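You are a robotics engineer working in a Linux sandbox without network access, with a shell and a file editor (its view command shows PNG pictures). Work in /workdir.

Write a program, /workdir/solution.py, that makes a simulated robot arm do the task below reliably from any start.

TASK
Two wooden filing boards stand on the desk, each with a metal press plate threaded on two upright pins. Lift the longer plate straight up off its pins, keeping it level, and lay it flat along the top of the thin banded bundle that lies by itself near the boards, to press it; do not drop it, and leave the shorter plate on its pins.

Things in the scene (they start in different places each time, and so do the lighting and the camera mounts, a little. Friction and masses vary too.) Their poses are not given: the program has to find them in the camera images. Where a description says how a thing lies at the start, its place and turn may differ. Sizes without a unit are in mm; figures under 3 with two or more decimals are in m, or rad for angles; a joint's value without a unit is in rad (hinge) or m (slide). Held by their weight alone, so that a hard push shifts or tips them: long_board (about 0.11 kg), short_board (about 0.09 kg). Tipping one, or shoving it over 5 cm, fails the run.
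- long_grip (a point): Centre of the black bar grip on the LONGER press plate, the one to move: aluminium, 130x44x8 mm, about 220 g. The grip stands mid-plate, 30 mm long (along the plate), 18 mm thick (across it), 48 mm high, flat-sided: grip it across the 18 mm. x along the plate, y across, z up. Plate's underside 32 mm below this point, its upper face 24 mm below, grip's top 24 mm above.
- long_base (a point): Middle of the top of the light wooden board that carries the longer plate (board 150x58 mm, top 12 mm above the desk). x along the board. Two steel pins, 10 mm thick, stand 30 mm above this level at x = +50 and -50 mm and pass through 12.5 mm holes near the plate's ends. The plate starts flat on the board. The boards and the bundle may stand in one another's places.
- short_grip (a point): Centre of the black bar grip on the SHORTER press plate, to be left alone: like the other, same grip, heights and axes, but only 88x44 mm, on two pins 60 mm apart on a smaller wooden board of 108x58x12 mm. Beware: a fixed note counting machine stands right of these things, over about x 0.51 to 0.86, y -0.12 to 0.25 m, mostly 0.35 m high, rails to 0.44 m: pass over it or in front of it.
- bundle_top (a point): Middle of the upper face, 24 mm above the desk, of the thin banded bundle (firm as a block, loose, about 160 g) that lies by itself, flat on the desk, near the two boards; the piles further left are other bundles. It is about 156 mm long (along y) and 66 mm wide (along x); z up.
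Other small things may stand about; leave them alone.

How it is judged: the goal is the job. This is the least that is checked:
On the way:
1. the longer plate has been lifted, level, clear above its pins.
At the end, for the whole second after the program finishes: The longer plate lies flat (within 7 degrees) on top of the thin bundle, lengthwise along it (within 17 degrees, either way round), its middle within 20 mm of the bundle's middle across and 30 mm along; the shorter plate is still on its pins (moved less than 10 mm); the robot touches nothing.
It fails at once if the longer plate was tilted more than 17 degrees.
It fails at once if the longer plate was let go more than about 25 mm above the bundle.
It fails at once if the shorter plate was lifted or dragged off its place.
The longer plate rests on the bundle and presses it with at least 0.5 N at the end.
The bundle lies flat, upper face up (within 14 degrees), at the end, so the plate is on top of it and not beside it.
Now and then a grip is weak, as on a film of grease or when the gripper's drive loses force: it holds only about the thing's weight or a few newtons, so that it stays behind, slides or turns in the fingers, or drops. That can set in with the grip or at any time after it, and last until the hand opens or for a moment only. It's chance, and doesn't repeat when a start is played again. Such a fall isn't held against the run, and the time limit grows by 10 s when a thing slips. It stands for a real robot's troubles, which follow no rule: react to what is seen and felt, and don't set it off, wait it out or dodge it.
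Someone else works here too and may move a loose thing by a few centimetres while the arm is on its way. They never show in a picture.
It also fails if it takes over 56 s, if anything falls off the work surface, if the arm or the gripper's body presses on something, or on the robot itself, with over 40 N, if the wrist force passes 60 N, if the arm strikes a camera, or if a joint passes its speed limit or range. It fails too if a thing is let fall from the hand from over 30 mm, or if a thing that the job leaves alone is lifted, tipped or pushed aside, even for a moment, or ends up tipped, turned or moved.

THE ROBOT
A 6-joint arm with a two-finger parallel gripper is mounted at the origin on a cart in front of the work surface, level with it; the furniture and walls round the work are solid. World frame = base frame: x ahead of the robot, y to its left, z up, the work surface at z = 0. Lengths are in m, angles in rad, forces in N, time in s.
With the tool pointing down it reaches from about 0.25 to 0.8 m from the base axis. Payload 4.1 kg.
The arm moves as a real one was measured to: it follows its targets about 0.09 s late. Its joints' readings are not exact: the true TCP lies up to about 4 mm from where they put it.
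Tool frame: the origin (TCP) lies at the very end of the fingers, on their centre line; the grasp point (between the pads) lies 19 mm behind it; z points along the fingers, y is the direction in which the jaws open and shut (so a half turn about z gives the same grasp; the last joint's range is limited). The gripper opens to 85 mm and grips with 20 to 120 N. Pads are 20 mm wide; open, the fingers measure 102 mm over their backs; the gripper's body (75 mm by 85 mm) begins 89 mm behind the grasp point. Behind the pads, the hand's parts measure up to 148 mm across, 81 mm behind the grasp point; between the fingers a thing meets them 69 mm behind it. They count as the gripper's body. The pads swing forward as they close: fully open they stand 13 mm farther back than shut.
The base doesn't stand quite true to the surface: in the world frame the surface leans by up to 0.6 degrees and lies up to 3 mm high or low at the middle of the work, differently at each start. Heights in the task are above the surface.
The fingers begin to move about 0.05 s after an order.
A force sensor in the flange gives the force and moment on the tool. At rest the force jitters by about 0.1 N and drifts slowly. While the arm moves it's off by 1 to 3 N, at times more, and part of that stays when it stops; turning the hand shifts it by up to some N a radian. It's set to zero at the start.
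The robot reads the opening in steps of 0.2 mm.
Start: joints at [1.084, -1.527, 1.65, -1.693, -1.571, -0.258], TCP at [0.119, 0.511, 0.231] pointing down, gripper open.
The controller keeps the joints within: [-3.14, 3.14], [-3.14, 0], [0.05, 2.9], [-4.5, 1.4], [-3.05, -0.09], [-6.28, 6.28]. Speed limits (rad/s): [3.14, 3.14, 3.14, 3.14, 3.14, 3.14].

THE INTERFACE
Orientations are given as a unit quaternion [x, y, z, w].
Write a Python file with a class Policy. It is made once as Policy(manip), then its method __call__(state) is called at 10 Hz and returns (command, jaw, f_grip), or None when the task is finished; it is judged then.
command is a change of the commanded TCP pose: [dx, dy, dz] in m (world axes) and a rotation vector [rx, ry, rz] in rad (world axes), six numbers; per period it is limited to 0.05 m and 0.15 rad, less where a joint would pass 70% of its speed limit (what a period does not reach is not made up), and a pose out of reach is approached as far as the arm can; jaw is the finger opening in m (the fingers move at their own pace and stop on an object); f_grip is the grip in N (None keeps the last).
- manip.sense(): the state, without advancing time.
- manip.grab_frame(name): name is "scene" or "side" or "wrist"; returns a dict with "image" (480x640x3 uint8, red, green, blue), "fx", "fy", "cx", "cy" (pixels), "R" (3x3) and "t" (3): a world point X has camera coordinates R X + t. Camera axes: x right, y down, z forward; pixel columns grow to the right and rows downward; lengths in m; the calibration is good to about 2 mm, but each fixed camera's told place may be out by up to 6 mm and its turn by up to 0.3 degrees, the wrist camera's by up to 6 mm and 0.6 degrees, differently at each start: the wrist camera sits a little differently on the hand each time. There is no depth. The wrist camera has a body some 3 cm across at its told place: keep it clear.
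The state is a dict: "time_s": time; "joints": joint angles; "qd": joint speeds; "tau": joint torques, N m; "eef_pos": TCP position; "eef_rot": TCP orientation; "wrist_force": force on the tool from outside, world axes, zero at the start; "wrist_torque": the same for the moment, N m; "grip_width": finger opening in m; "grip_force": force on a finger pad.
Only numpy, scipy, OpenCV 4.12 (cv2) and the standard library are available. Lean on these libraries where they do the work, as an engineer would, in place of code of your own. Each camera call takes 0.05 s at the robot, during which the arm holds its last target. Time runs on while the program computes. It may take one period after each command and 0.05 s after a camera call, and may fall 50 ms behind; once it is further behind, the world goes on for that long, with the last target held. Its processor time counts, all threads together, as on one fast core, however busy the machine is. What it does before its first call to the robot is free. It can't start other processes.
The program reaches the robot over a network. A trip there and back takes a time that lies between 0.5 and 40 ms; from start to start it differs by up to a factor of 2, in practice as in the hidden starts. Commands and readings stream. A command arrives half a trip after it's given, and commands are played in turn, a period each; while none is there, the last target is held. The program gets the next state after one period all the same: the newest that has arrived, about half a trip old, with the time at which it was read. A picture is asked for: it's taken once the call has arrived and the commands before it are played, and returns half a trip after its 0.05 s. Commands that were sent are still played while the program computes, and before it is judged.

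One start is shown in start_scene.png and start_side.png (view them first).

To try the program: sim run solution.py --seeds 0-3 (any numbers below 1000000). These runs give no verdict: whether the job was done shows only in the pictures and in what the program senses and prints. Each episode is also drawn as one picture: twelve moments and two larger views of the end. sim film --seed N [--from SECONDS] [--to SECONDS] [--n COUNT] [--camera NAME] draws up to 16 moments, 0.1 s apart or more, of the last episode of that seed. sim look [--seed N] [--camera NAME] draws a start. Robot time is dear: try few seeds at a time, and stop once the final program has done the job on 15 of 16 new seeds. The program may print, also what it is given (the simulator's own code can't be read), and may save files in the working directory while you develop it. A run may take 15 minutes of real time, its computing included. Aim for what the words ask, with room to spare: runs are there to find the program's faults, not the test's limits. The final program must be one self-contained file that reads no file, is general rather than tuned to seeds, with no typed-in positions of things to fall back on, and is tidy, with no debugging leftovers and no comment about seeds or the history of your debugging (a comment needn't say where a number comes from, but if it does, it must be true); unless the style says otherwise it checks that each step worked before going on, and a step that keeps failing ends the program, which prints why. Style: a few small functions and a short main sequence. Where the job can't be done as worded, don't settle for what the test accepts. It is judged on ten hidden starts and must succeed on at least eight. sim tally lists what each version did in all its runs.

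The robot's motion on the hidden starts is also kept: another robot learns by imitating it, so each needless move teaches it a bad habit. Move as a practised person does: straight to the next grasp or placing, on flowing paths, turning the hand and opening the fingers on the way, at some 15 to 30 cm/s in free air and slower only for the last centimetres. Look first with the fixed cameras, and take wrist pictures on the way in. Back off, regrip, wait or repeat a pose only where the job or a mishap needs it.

View /workdir/start_scene.png

View /workdir/start_side.png

```bash
cd /workdir; ls -la; sim --help; sim run --help; sim look --help; nproc; python3 -c "import cv2, scipy; print(cv2.__version__, scipy.__version__)"
```

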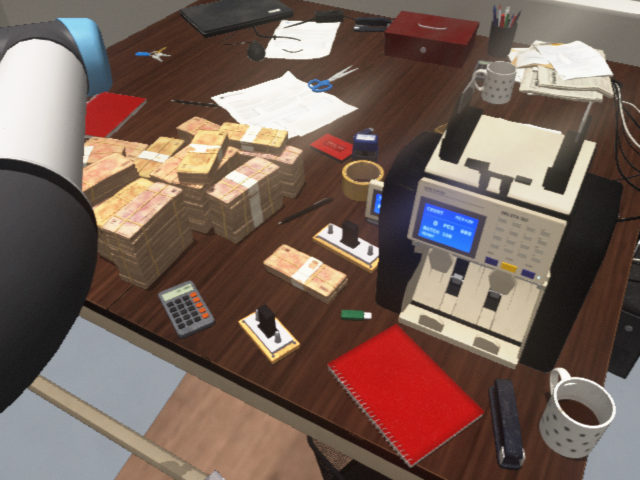

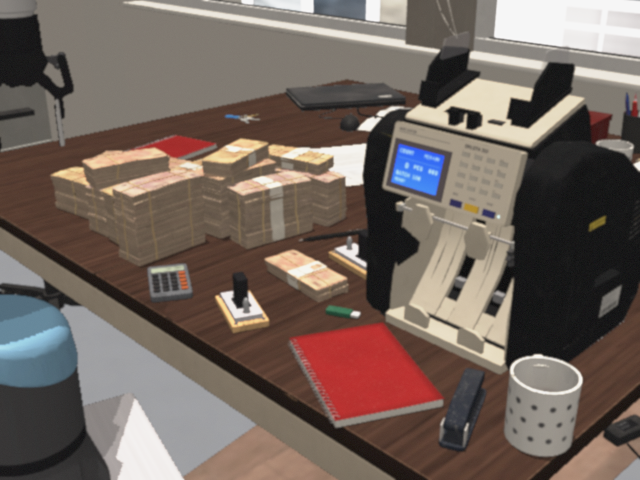

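```text
total 900
drwxr-xr-x  3 agent agent   4096 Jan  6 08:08 .
drwxr-xr-x 23 root  root    4096 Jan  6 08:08 ..
drwxr-xr-x  2 agent agent   4096 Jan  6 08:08 pics
-rw-r--r--  1 agent agent 485898 Jan  1  1970 start_scene.png
-rw-r--r--  1 agent agent 419068 Jan  1  1970 start_side.png
usage: sim [-h] {run,look,film,tally} ...

positional arguments:
  {run,look,film,tally}

options:
  -h, --help            show this help message and exit
usage: sim run [-h] [--seeds SEEDS] [--film] program

positional arguments:
  program

options:
  -h, --help     show this help message and exit
  --seeds SEEDS
  --film
usage: sim look [-h] [--seed SEED] [--camera CAMERA]

options:
  -h, --help       show this help message and exit
  --seed SEED
  --camera CAMERA
4
4.12.0 1.16.1
```

```bash
cd /workdir; cat > cap.py <<'E'
import numpy as np, pickle, cv2, os, time
class Policy:
    def __init__(s,m):
        s.m=m
    def __call__(s,st):
        d={n:s.m.grab_frame(n) for n in("scene","side","wrist")}
        d['st']=st
        os.makedirs('data',exist_ok=True)
        k=len([f for f in os.listdir('data')])
        pickle.dump(d,open(f'data/s{time.time_ns()}.pkl','wb'))
        np.set_printoptions(precision=4,suppress=True)
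        for n in("scene","side","wrist"):
            f=d[n];print(n,f['fx'],f['fy'],f['cx'],f['cy'],-f['R'].T@f['t'],f['R'].ravel())
        print(st)
        return None
E
time sim run cap.py --seeds 0-1; ls -la data pics; time sim look --seed 2; ls pics
```

```text
seed 0: ran (1.47 s)
  peaks (forces smoothed over 0.04 s; joint_speed as a share of its limit): {'wrist_N': 0.03, 'joint_speed': 0.0}
  printed:
    scene 569.351405088001 569.351405088001 319.8884709160576 238.58367614707313 [-0.0132 -0.2558  0.7893] [ 0.7217 -0.6916 -0.0294 -0.4819 -0.4716 -0.7385  0.4969  0.5472 -0.6736]
    side 779.9782597638394 779.9782597638394 321.41341751165004 244.4629499398742 [-0.0841 -0.7065  0.5783] [ 0.8554 -0.5174 -0.025  -0.221  -0.3211 -0.9209  0.4684  0.7933 -0.389 ]
    wrist 449.19443428142483 449.19443428142483 323.8321146897947 243.48015549309628 [0.1345 0.5804 0.4185] [ 0.974  -0.2267  0.0002 -0.2204 -0.9465  0.2359 -0.0533 -0.2298 -0.9718]
    {'time_s': 0.0, 'joints': array([ 1.0839, -1.5271,  1.6497, -1.6932, -1.5708, -0.2582]), 'qd': array([ 0.0006, -0.0005, -0.0014, -0.0007, -0.0013, -0.    ]), 'tau': array([  0.0066, -25.0304, -22.9633,  -2.5162,  -0.0028,   0.0015]), 'eef_pos': array([0.1191, 0.5113, 0.2311]), 'eef_rot': array([ 0.7832,  0.6218, -0.0001,  0.    ]), 'wrist_force': array([0., 0., 0.]), 'wrist_torque': array([-0.0001, -0.0008,  0.0005]), 'grip_force': 0.0, 'grip_width': 0.085408}
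seed 1: ran (1.47 s)
  peaks (forces smoothed over 0.04 s; joint_speed as a share of its limit): {'wrist_N': 0.03, 'joint_speed': 0.0}
  printed:
    scene 569.351405088001 569.351405088001 319.8884709160576 238.58367614707313 [ 0.0094 -0.2326  0.7972] [ 0.727  -0.6866 -0.0087 -0.4683 -0.4865 -0.7376  0.5022  0.5403 -0.6752]
    side 779.9782597638394 779.9782597638394 321.41341751165004 244.4629499398742 [-0.0616 -0.6979  0.61  ] [ 0.8611 -0.5081 -0.0166 -0.2307 -0.3617 -0.9033  0.453   0.7817 -0.4287]
    wrist 449.19443428142483 449.19443428142483 323.8321146897947 243.48015549309628 [0.1345 0.5804 0.4185] [ 0.974  -0.2267  0.0002 -0.2204 -0.9465  0.2359 -0.0533 -0.2298 -0.9718]
    {'time_s': 0.0, 'joints': array([ 1.0839, -1.5271,  1.6496, -1.6932, -1.5708, -0.2581]), 'qd': array([-0.0003,  0.0002, -0.0012, -0.0001,  0.001 ,  0.0011]), 'tau': array([ -0.249 , -24.6574, -22.999 ,  -2.531 ,  -0.0057,   0.0036]), 'eef_pos': array([0.1191, 0.5113, 0.2312]), 'eef_rot': array([ 0.7832,  0.6218, -0.    ,  0.    ]), 'wrist_force': array([0., 0., 0.]), 'wrist_torque': array([0.0097, 0.0065, 0.0037]), 'grip_force': 0.0, 'grip_width': 0.085408}
2 run
data:
total 5416
drwxr-xr-x 2 agent agent    4096 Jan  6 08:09 .
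drwxr-xr-x 4 agent agent    4096 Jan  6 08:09 ..
-rw-r--r-- 1 agent agent 2766381 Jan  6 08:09 s1799222953628987232.pkl
-rw-r--r-- 1 agent agent 2766381 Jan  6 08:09 s1799222953703324243.pkl

pics:
total 8
drwxr-xr-x 2 agent agent 4096 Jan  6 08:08 .
drwxr-xr-x 4 agent agent 4096 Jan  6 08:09 ..
picture: /workdir/pics/look_1.png
look_1.png

real	0m11.869s
user	0m0.049s
sys	0m0.008s

real	0m4.058s
user	0m0.029s
sys	0m0.008s
```

```bash
cd /workdir; sim run cap.py --seeds 2-11 | grep -E "seed|scene"; cat > mont.py <<'E'
import pickle,glob,cv2,numpy as np
fs=sorted(glob.glob('data/*.pkl'))
D=[pickle.load(open(f,'rb')) for f in fs]
t=[cv2.resize(d['scene']['image'][150:420,150:450,::-1],None,fx=1.6,fy=1.6,interpolation=cv2.INTER_CUBIC) for d in D]
cv2.imwrite('m_scene.png',np.vstack([np.hstack(t[i:i+4]) for i in range(0,12,4)]))
t=[cv2.resize(d['side']['image'][170:400,130:430,::-1],None,fx=1.6,fy=1.6,interpolation=cv2.INTER_CUBIC) for d in D]
cv2.imwrite('m_side.png',np.vstack([np.hstack(t[i:i+4]) for i in range(0,12,4)]))
cv2.imwrite('w.png',D[0]['wrist']['image'][...,::-1])
E
python3 mont.py
```

View /workdir/m_scene.png

View /workdir/m_side.png

View /workdir/w.png

```text
seed 2: ran (1.47 s)
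    scene 569.351405088001 569.351405088001 319.8884709160576 238.58367614707313 [-0.0194 -0.2572  0.7928] [ 0.7317 -0.6816 -0.0013 -0.4601 -0.4925 -0.7387  0.5029  0.5411 -0.674 ]
seed 3: ran (1.47 s)
    scene 569.351405088001 569.351405088001 319.8884709160576 238.58367614707313 [-0.0164 -0.2423  0.7932] [ 0.7554 -0.6548  0.0262 -0.4216 -0.5162 -0.7455  0.5017  0.5521 -0.666 ]
seed 4: ran (1.49 s)
    scene 569.351405088001 569.351405088001 319.8884709160576 238.58367614707313 [ 0.0029 -0.2278  0.8214] [ 0.7262 -0.6875 -0.0003 -0.4797 -0.5065 -0.7165  0.4924  0.5205 -0.6976]
seed 5: ran (1.47 s)
    scene 569.351405088001 569.351405088001 319.8884709160576 238.58367614707313 [-0.0063 -0.2305  0.7855] [ 0.7123 -0.7016 -0.0166 -0.4683 -0.4575 -0.7559  0.5228  0.5462 -0.6545]
seed 6: ran (1.47 s)
    scene 569.351405088001 569.351405088001 319.8884709160576 238.58367614707313 [ 0.0102 -0.225   0.8204] [ 0.7194 -0.6943 -0.0208 -0.4853 -0.481  -0.7301  0.4969  0.5354 -0.683 ]
seed 7: ran (1.47 s)
    scene 569.351405088001 569.351405088001 319.8884709160576 238.58367614707313 [-0.0309 -0.2511  0.7808] [ 0.7025 -0.7115 -0.0147 -0.469  -0.4473 -0.7615  0.5353  0.5419 -0.648 ]
seed 8: ran (1.47 s)
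    scene 569.351405088001 569.351405088001 319.8884709160576 238.58367614707313 [-0.0254 -0.2313  0.8123] [ 0.7111 -0.7029  0.0151 -0.4617 -0.483  -0.744   0.5303  0.5221 -0.668 ]
seed 9: ran (1.48 s)
    scene 569.351405088001 569.351405088001 319.8884709160576 238.58367614707313 [-0.0115 -0.2164  0.7954] [ 0.713  -0.7011 -0.0064 -0.4814 -0.4829 -0.7315  0.5098  0.5247 -0.6818]
seed 10: ran (1.47 s)
    scene 569.351405088001 569.351405088001 319.8884709160576 238.58367614707313 [-0.0211 -0.2333  0.7919] [ 0.721  -0.6928  0.0138 -0.4555 -0.4888 -0.744   0.5223  0.5301 -0.668 ]
seed 11: ran (1.47 s)
    scene 569.351405088001 569.351405088001 319.8884709160576 238.58367614707313 [-0.0292 -0.225   0.8078] [ 0.7391 -0.6733  0.0195 -0.4466 -0.5115 -0.7341  0.5043  0.5338 -0.6788]
```

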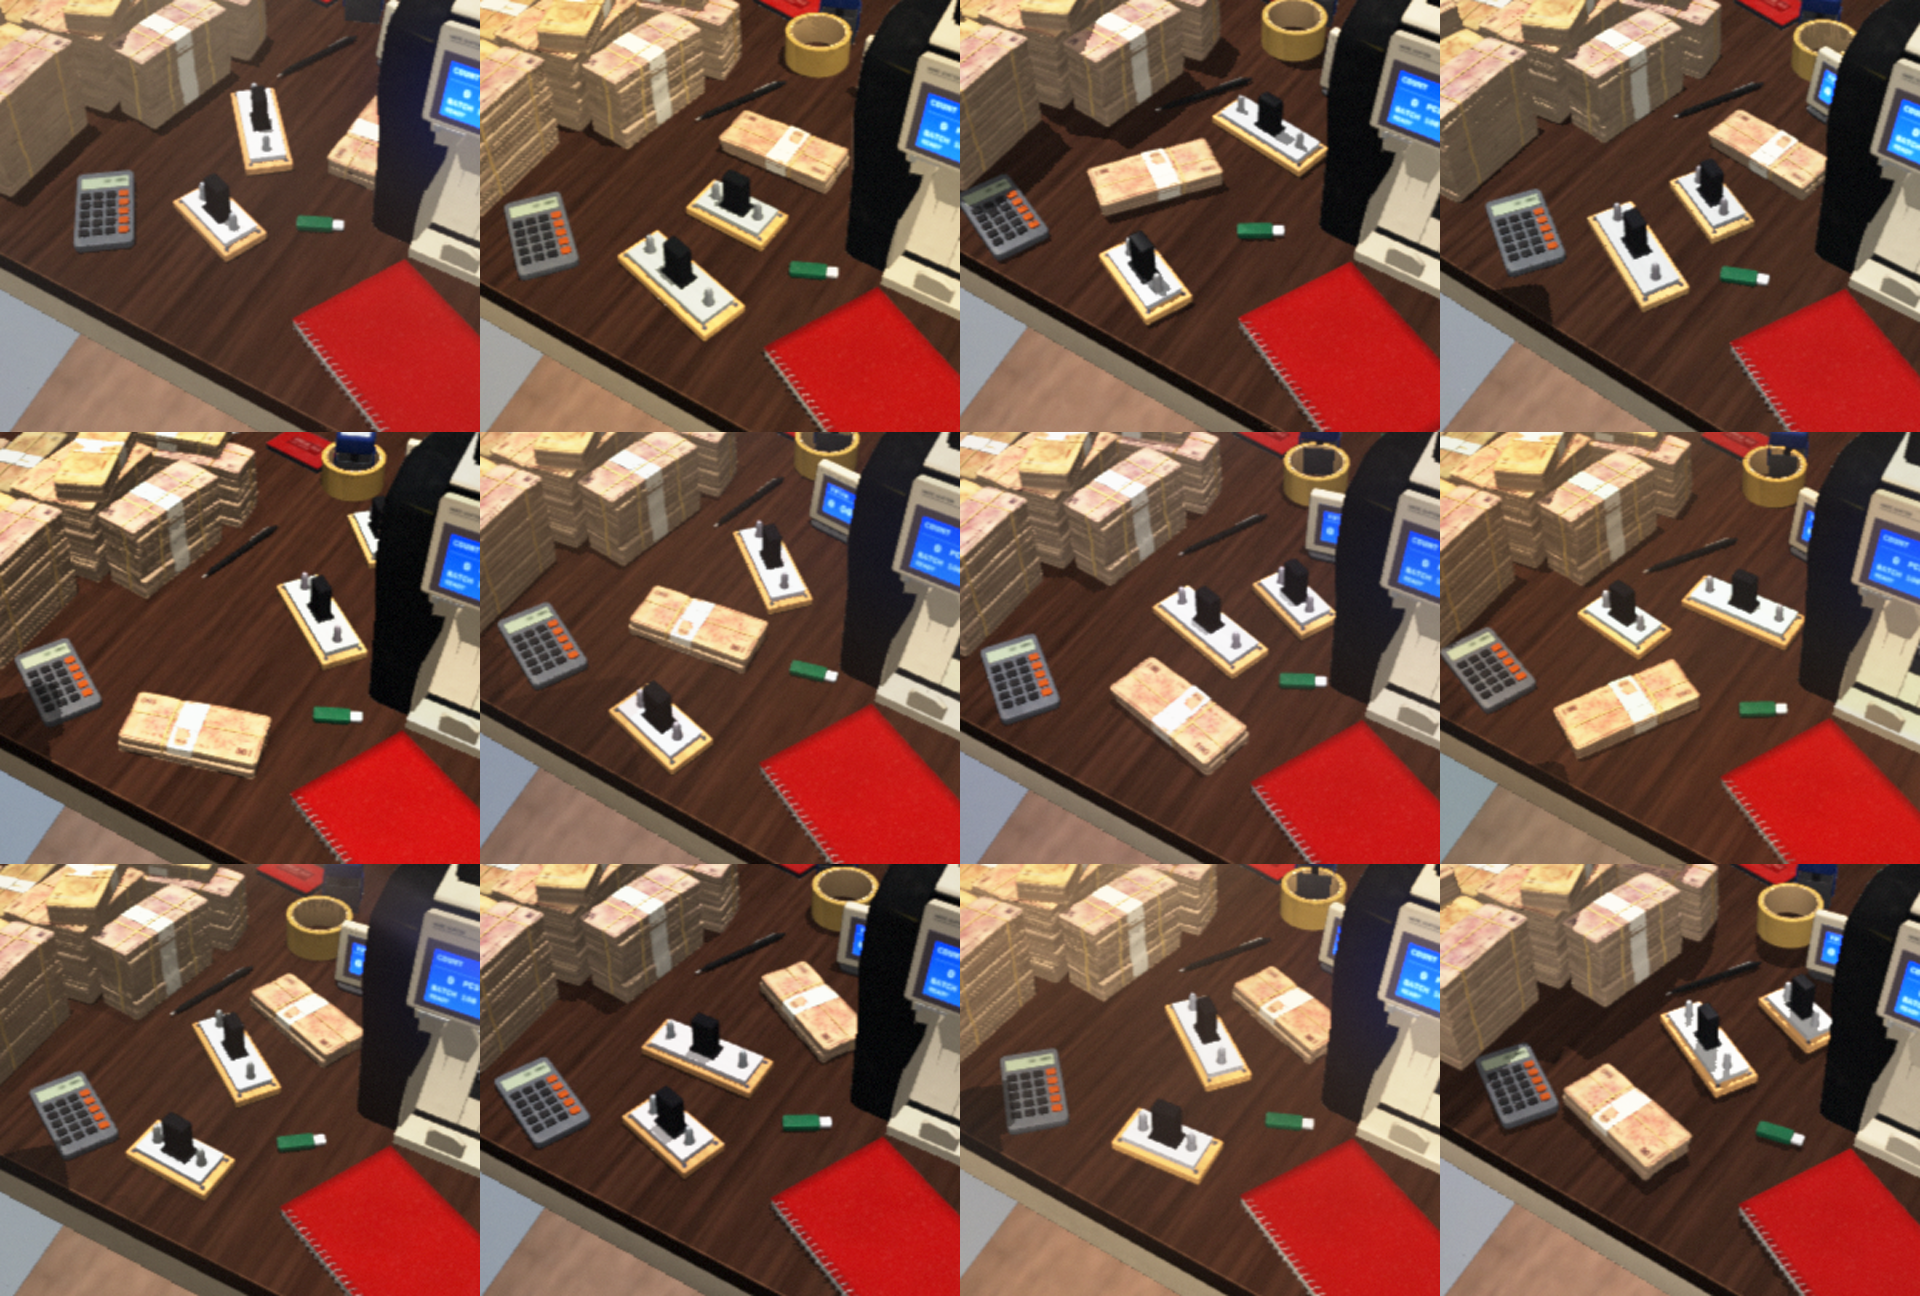

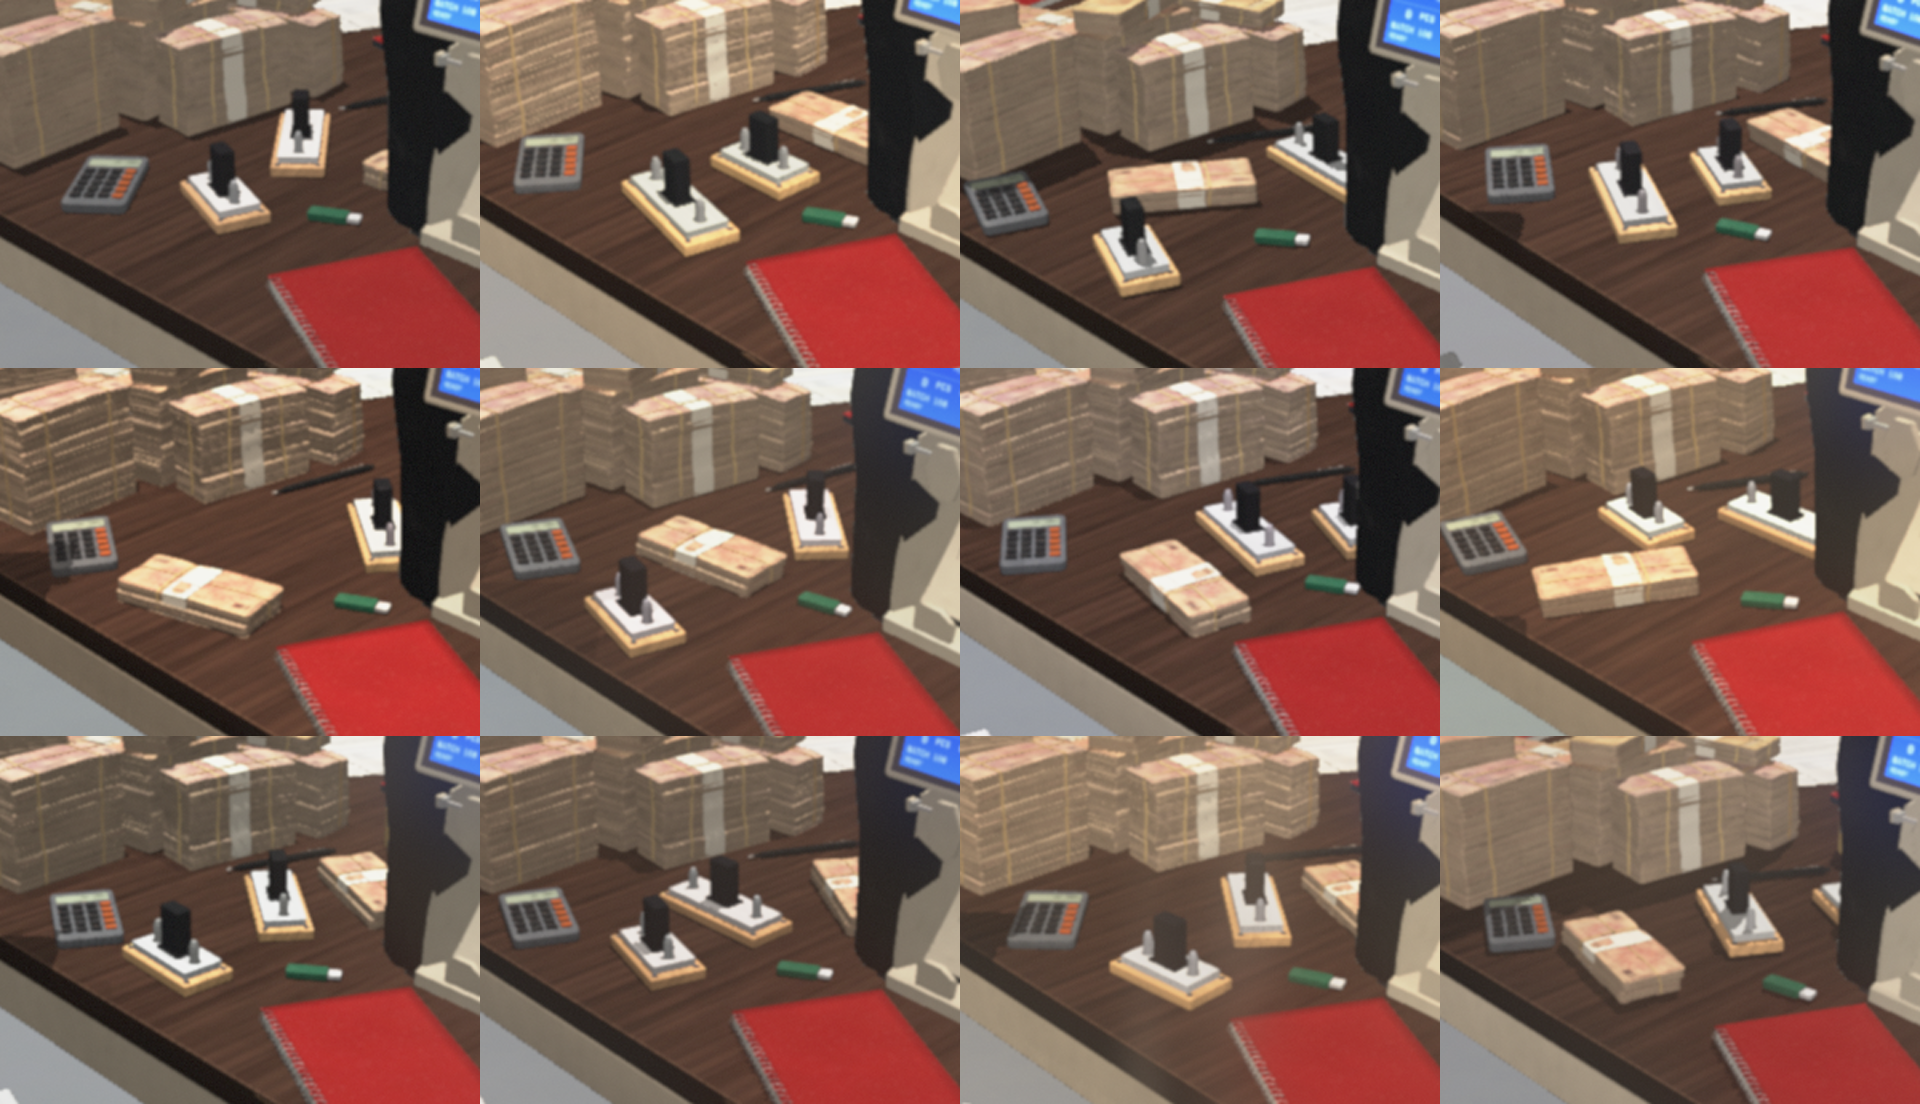

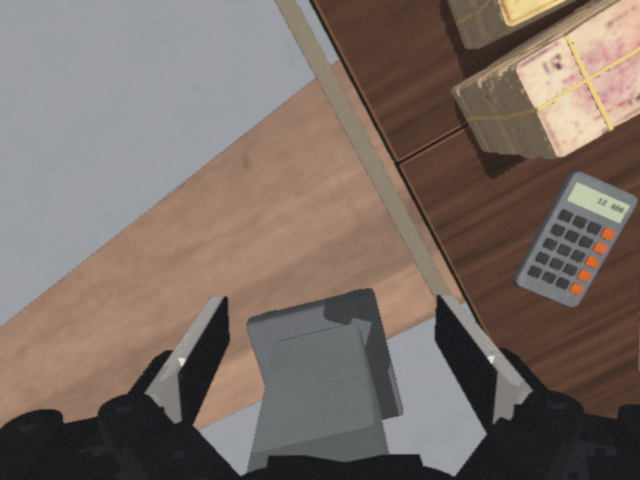

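```bash
cd /workdir; cat > ortho.py <<'E'
import pickle,glob,cv2,numpy as np
from scipy.spatial.transform import Rotation as Ro
fs=sorted(glob.glob('data/*.pkl'))
D=[pickle.load(open(f,'rb')) for f in fs]
def ortho(f,z,x0=.2,x1=.85,y0=.1,y1=.65,res=.00135):
    X,Y=np.meshgrid(np.arange(x0,x1,res),np.arange(y1,y0,-res))
    P=np.stack([X,Y,0*X+z],-1)@f['R'].T+f['t']
    u=(P[...,0]/P[...,2]*f['fx']+f['cx']).astype('f4');v=(P[...,1]/P[...,2]*f['fy']+f['cy']).astype('f4')
    im=cv2.remap(f['image'],u,v,cv2.INTER_LINEAR)[...,::-1].copy()
    for x in np.arange(.2,.85,.1):
        c=int((x-x0)/res);cv2.line(im,(c,0),(c,999),(0,255,0),1);cv2.putText(im,'%.1f'%x,(c+2,12),0,.4,(0,255,0))
    for y in np.arange(.1,.7,.1):
        c=int((y1-y)/res);cv2.line(im,(0,c),(999,c),(0,255,0),1);cv2.putText(im,'%.1f'%y,(2,c-2),0,.4,(0,255,0))
    return im
t=[ortho(d['scene'],.02) for d in D]
cv2.imwrite('m_scene.png',np.vstack([np.hstack(t[i:i+4]) for i in range(0,12,4)]))
for d in D[:3]:
  f=d['wrist'];st=d['st'];Rt=Ro.from_quat(st['eef_rot']).as_matrix()
  print(Rt.T@(-f['R'].T@f['t']-st['eef_pos']),'\n',(Rt.T@f['R'].T).round(3))
print(Rt.round(3))
E
python3 ortho.py
```

View /workdir/m_scene.png

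```text
[ 0.07083264 -0.00061727 -0.18737338] 
 [[ 0.    -0.972 -0.236]
 [ 1.    -0.     0.   ]
 [-0.    -0.236  0.972]]
[ 0.07081209 -0.00061389 -0.18735616] 
 [[ 0.    -0.972 -0.236]
 [ 1.     0.     0.   ]
 [-0.    -0.236  0.972]]
[ 0.07082455 -0.0006018  -0.18736873] 
 [[ 0.    -0.972 -0.236]
 [ 1.     0.     0.   ]
 [-0.    -0.236  0.972]]
[[ 0.227  0.974 -0.   ]
 [ 0.974 -0.227 -0.   ]
 [-0.    -0.    -1.   ]]
```

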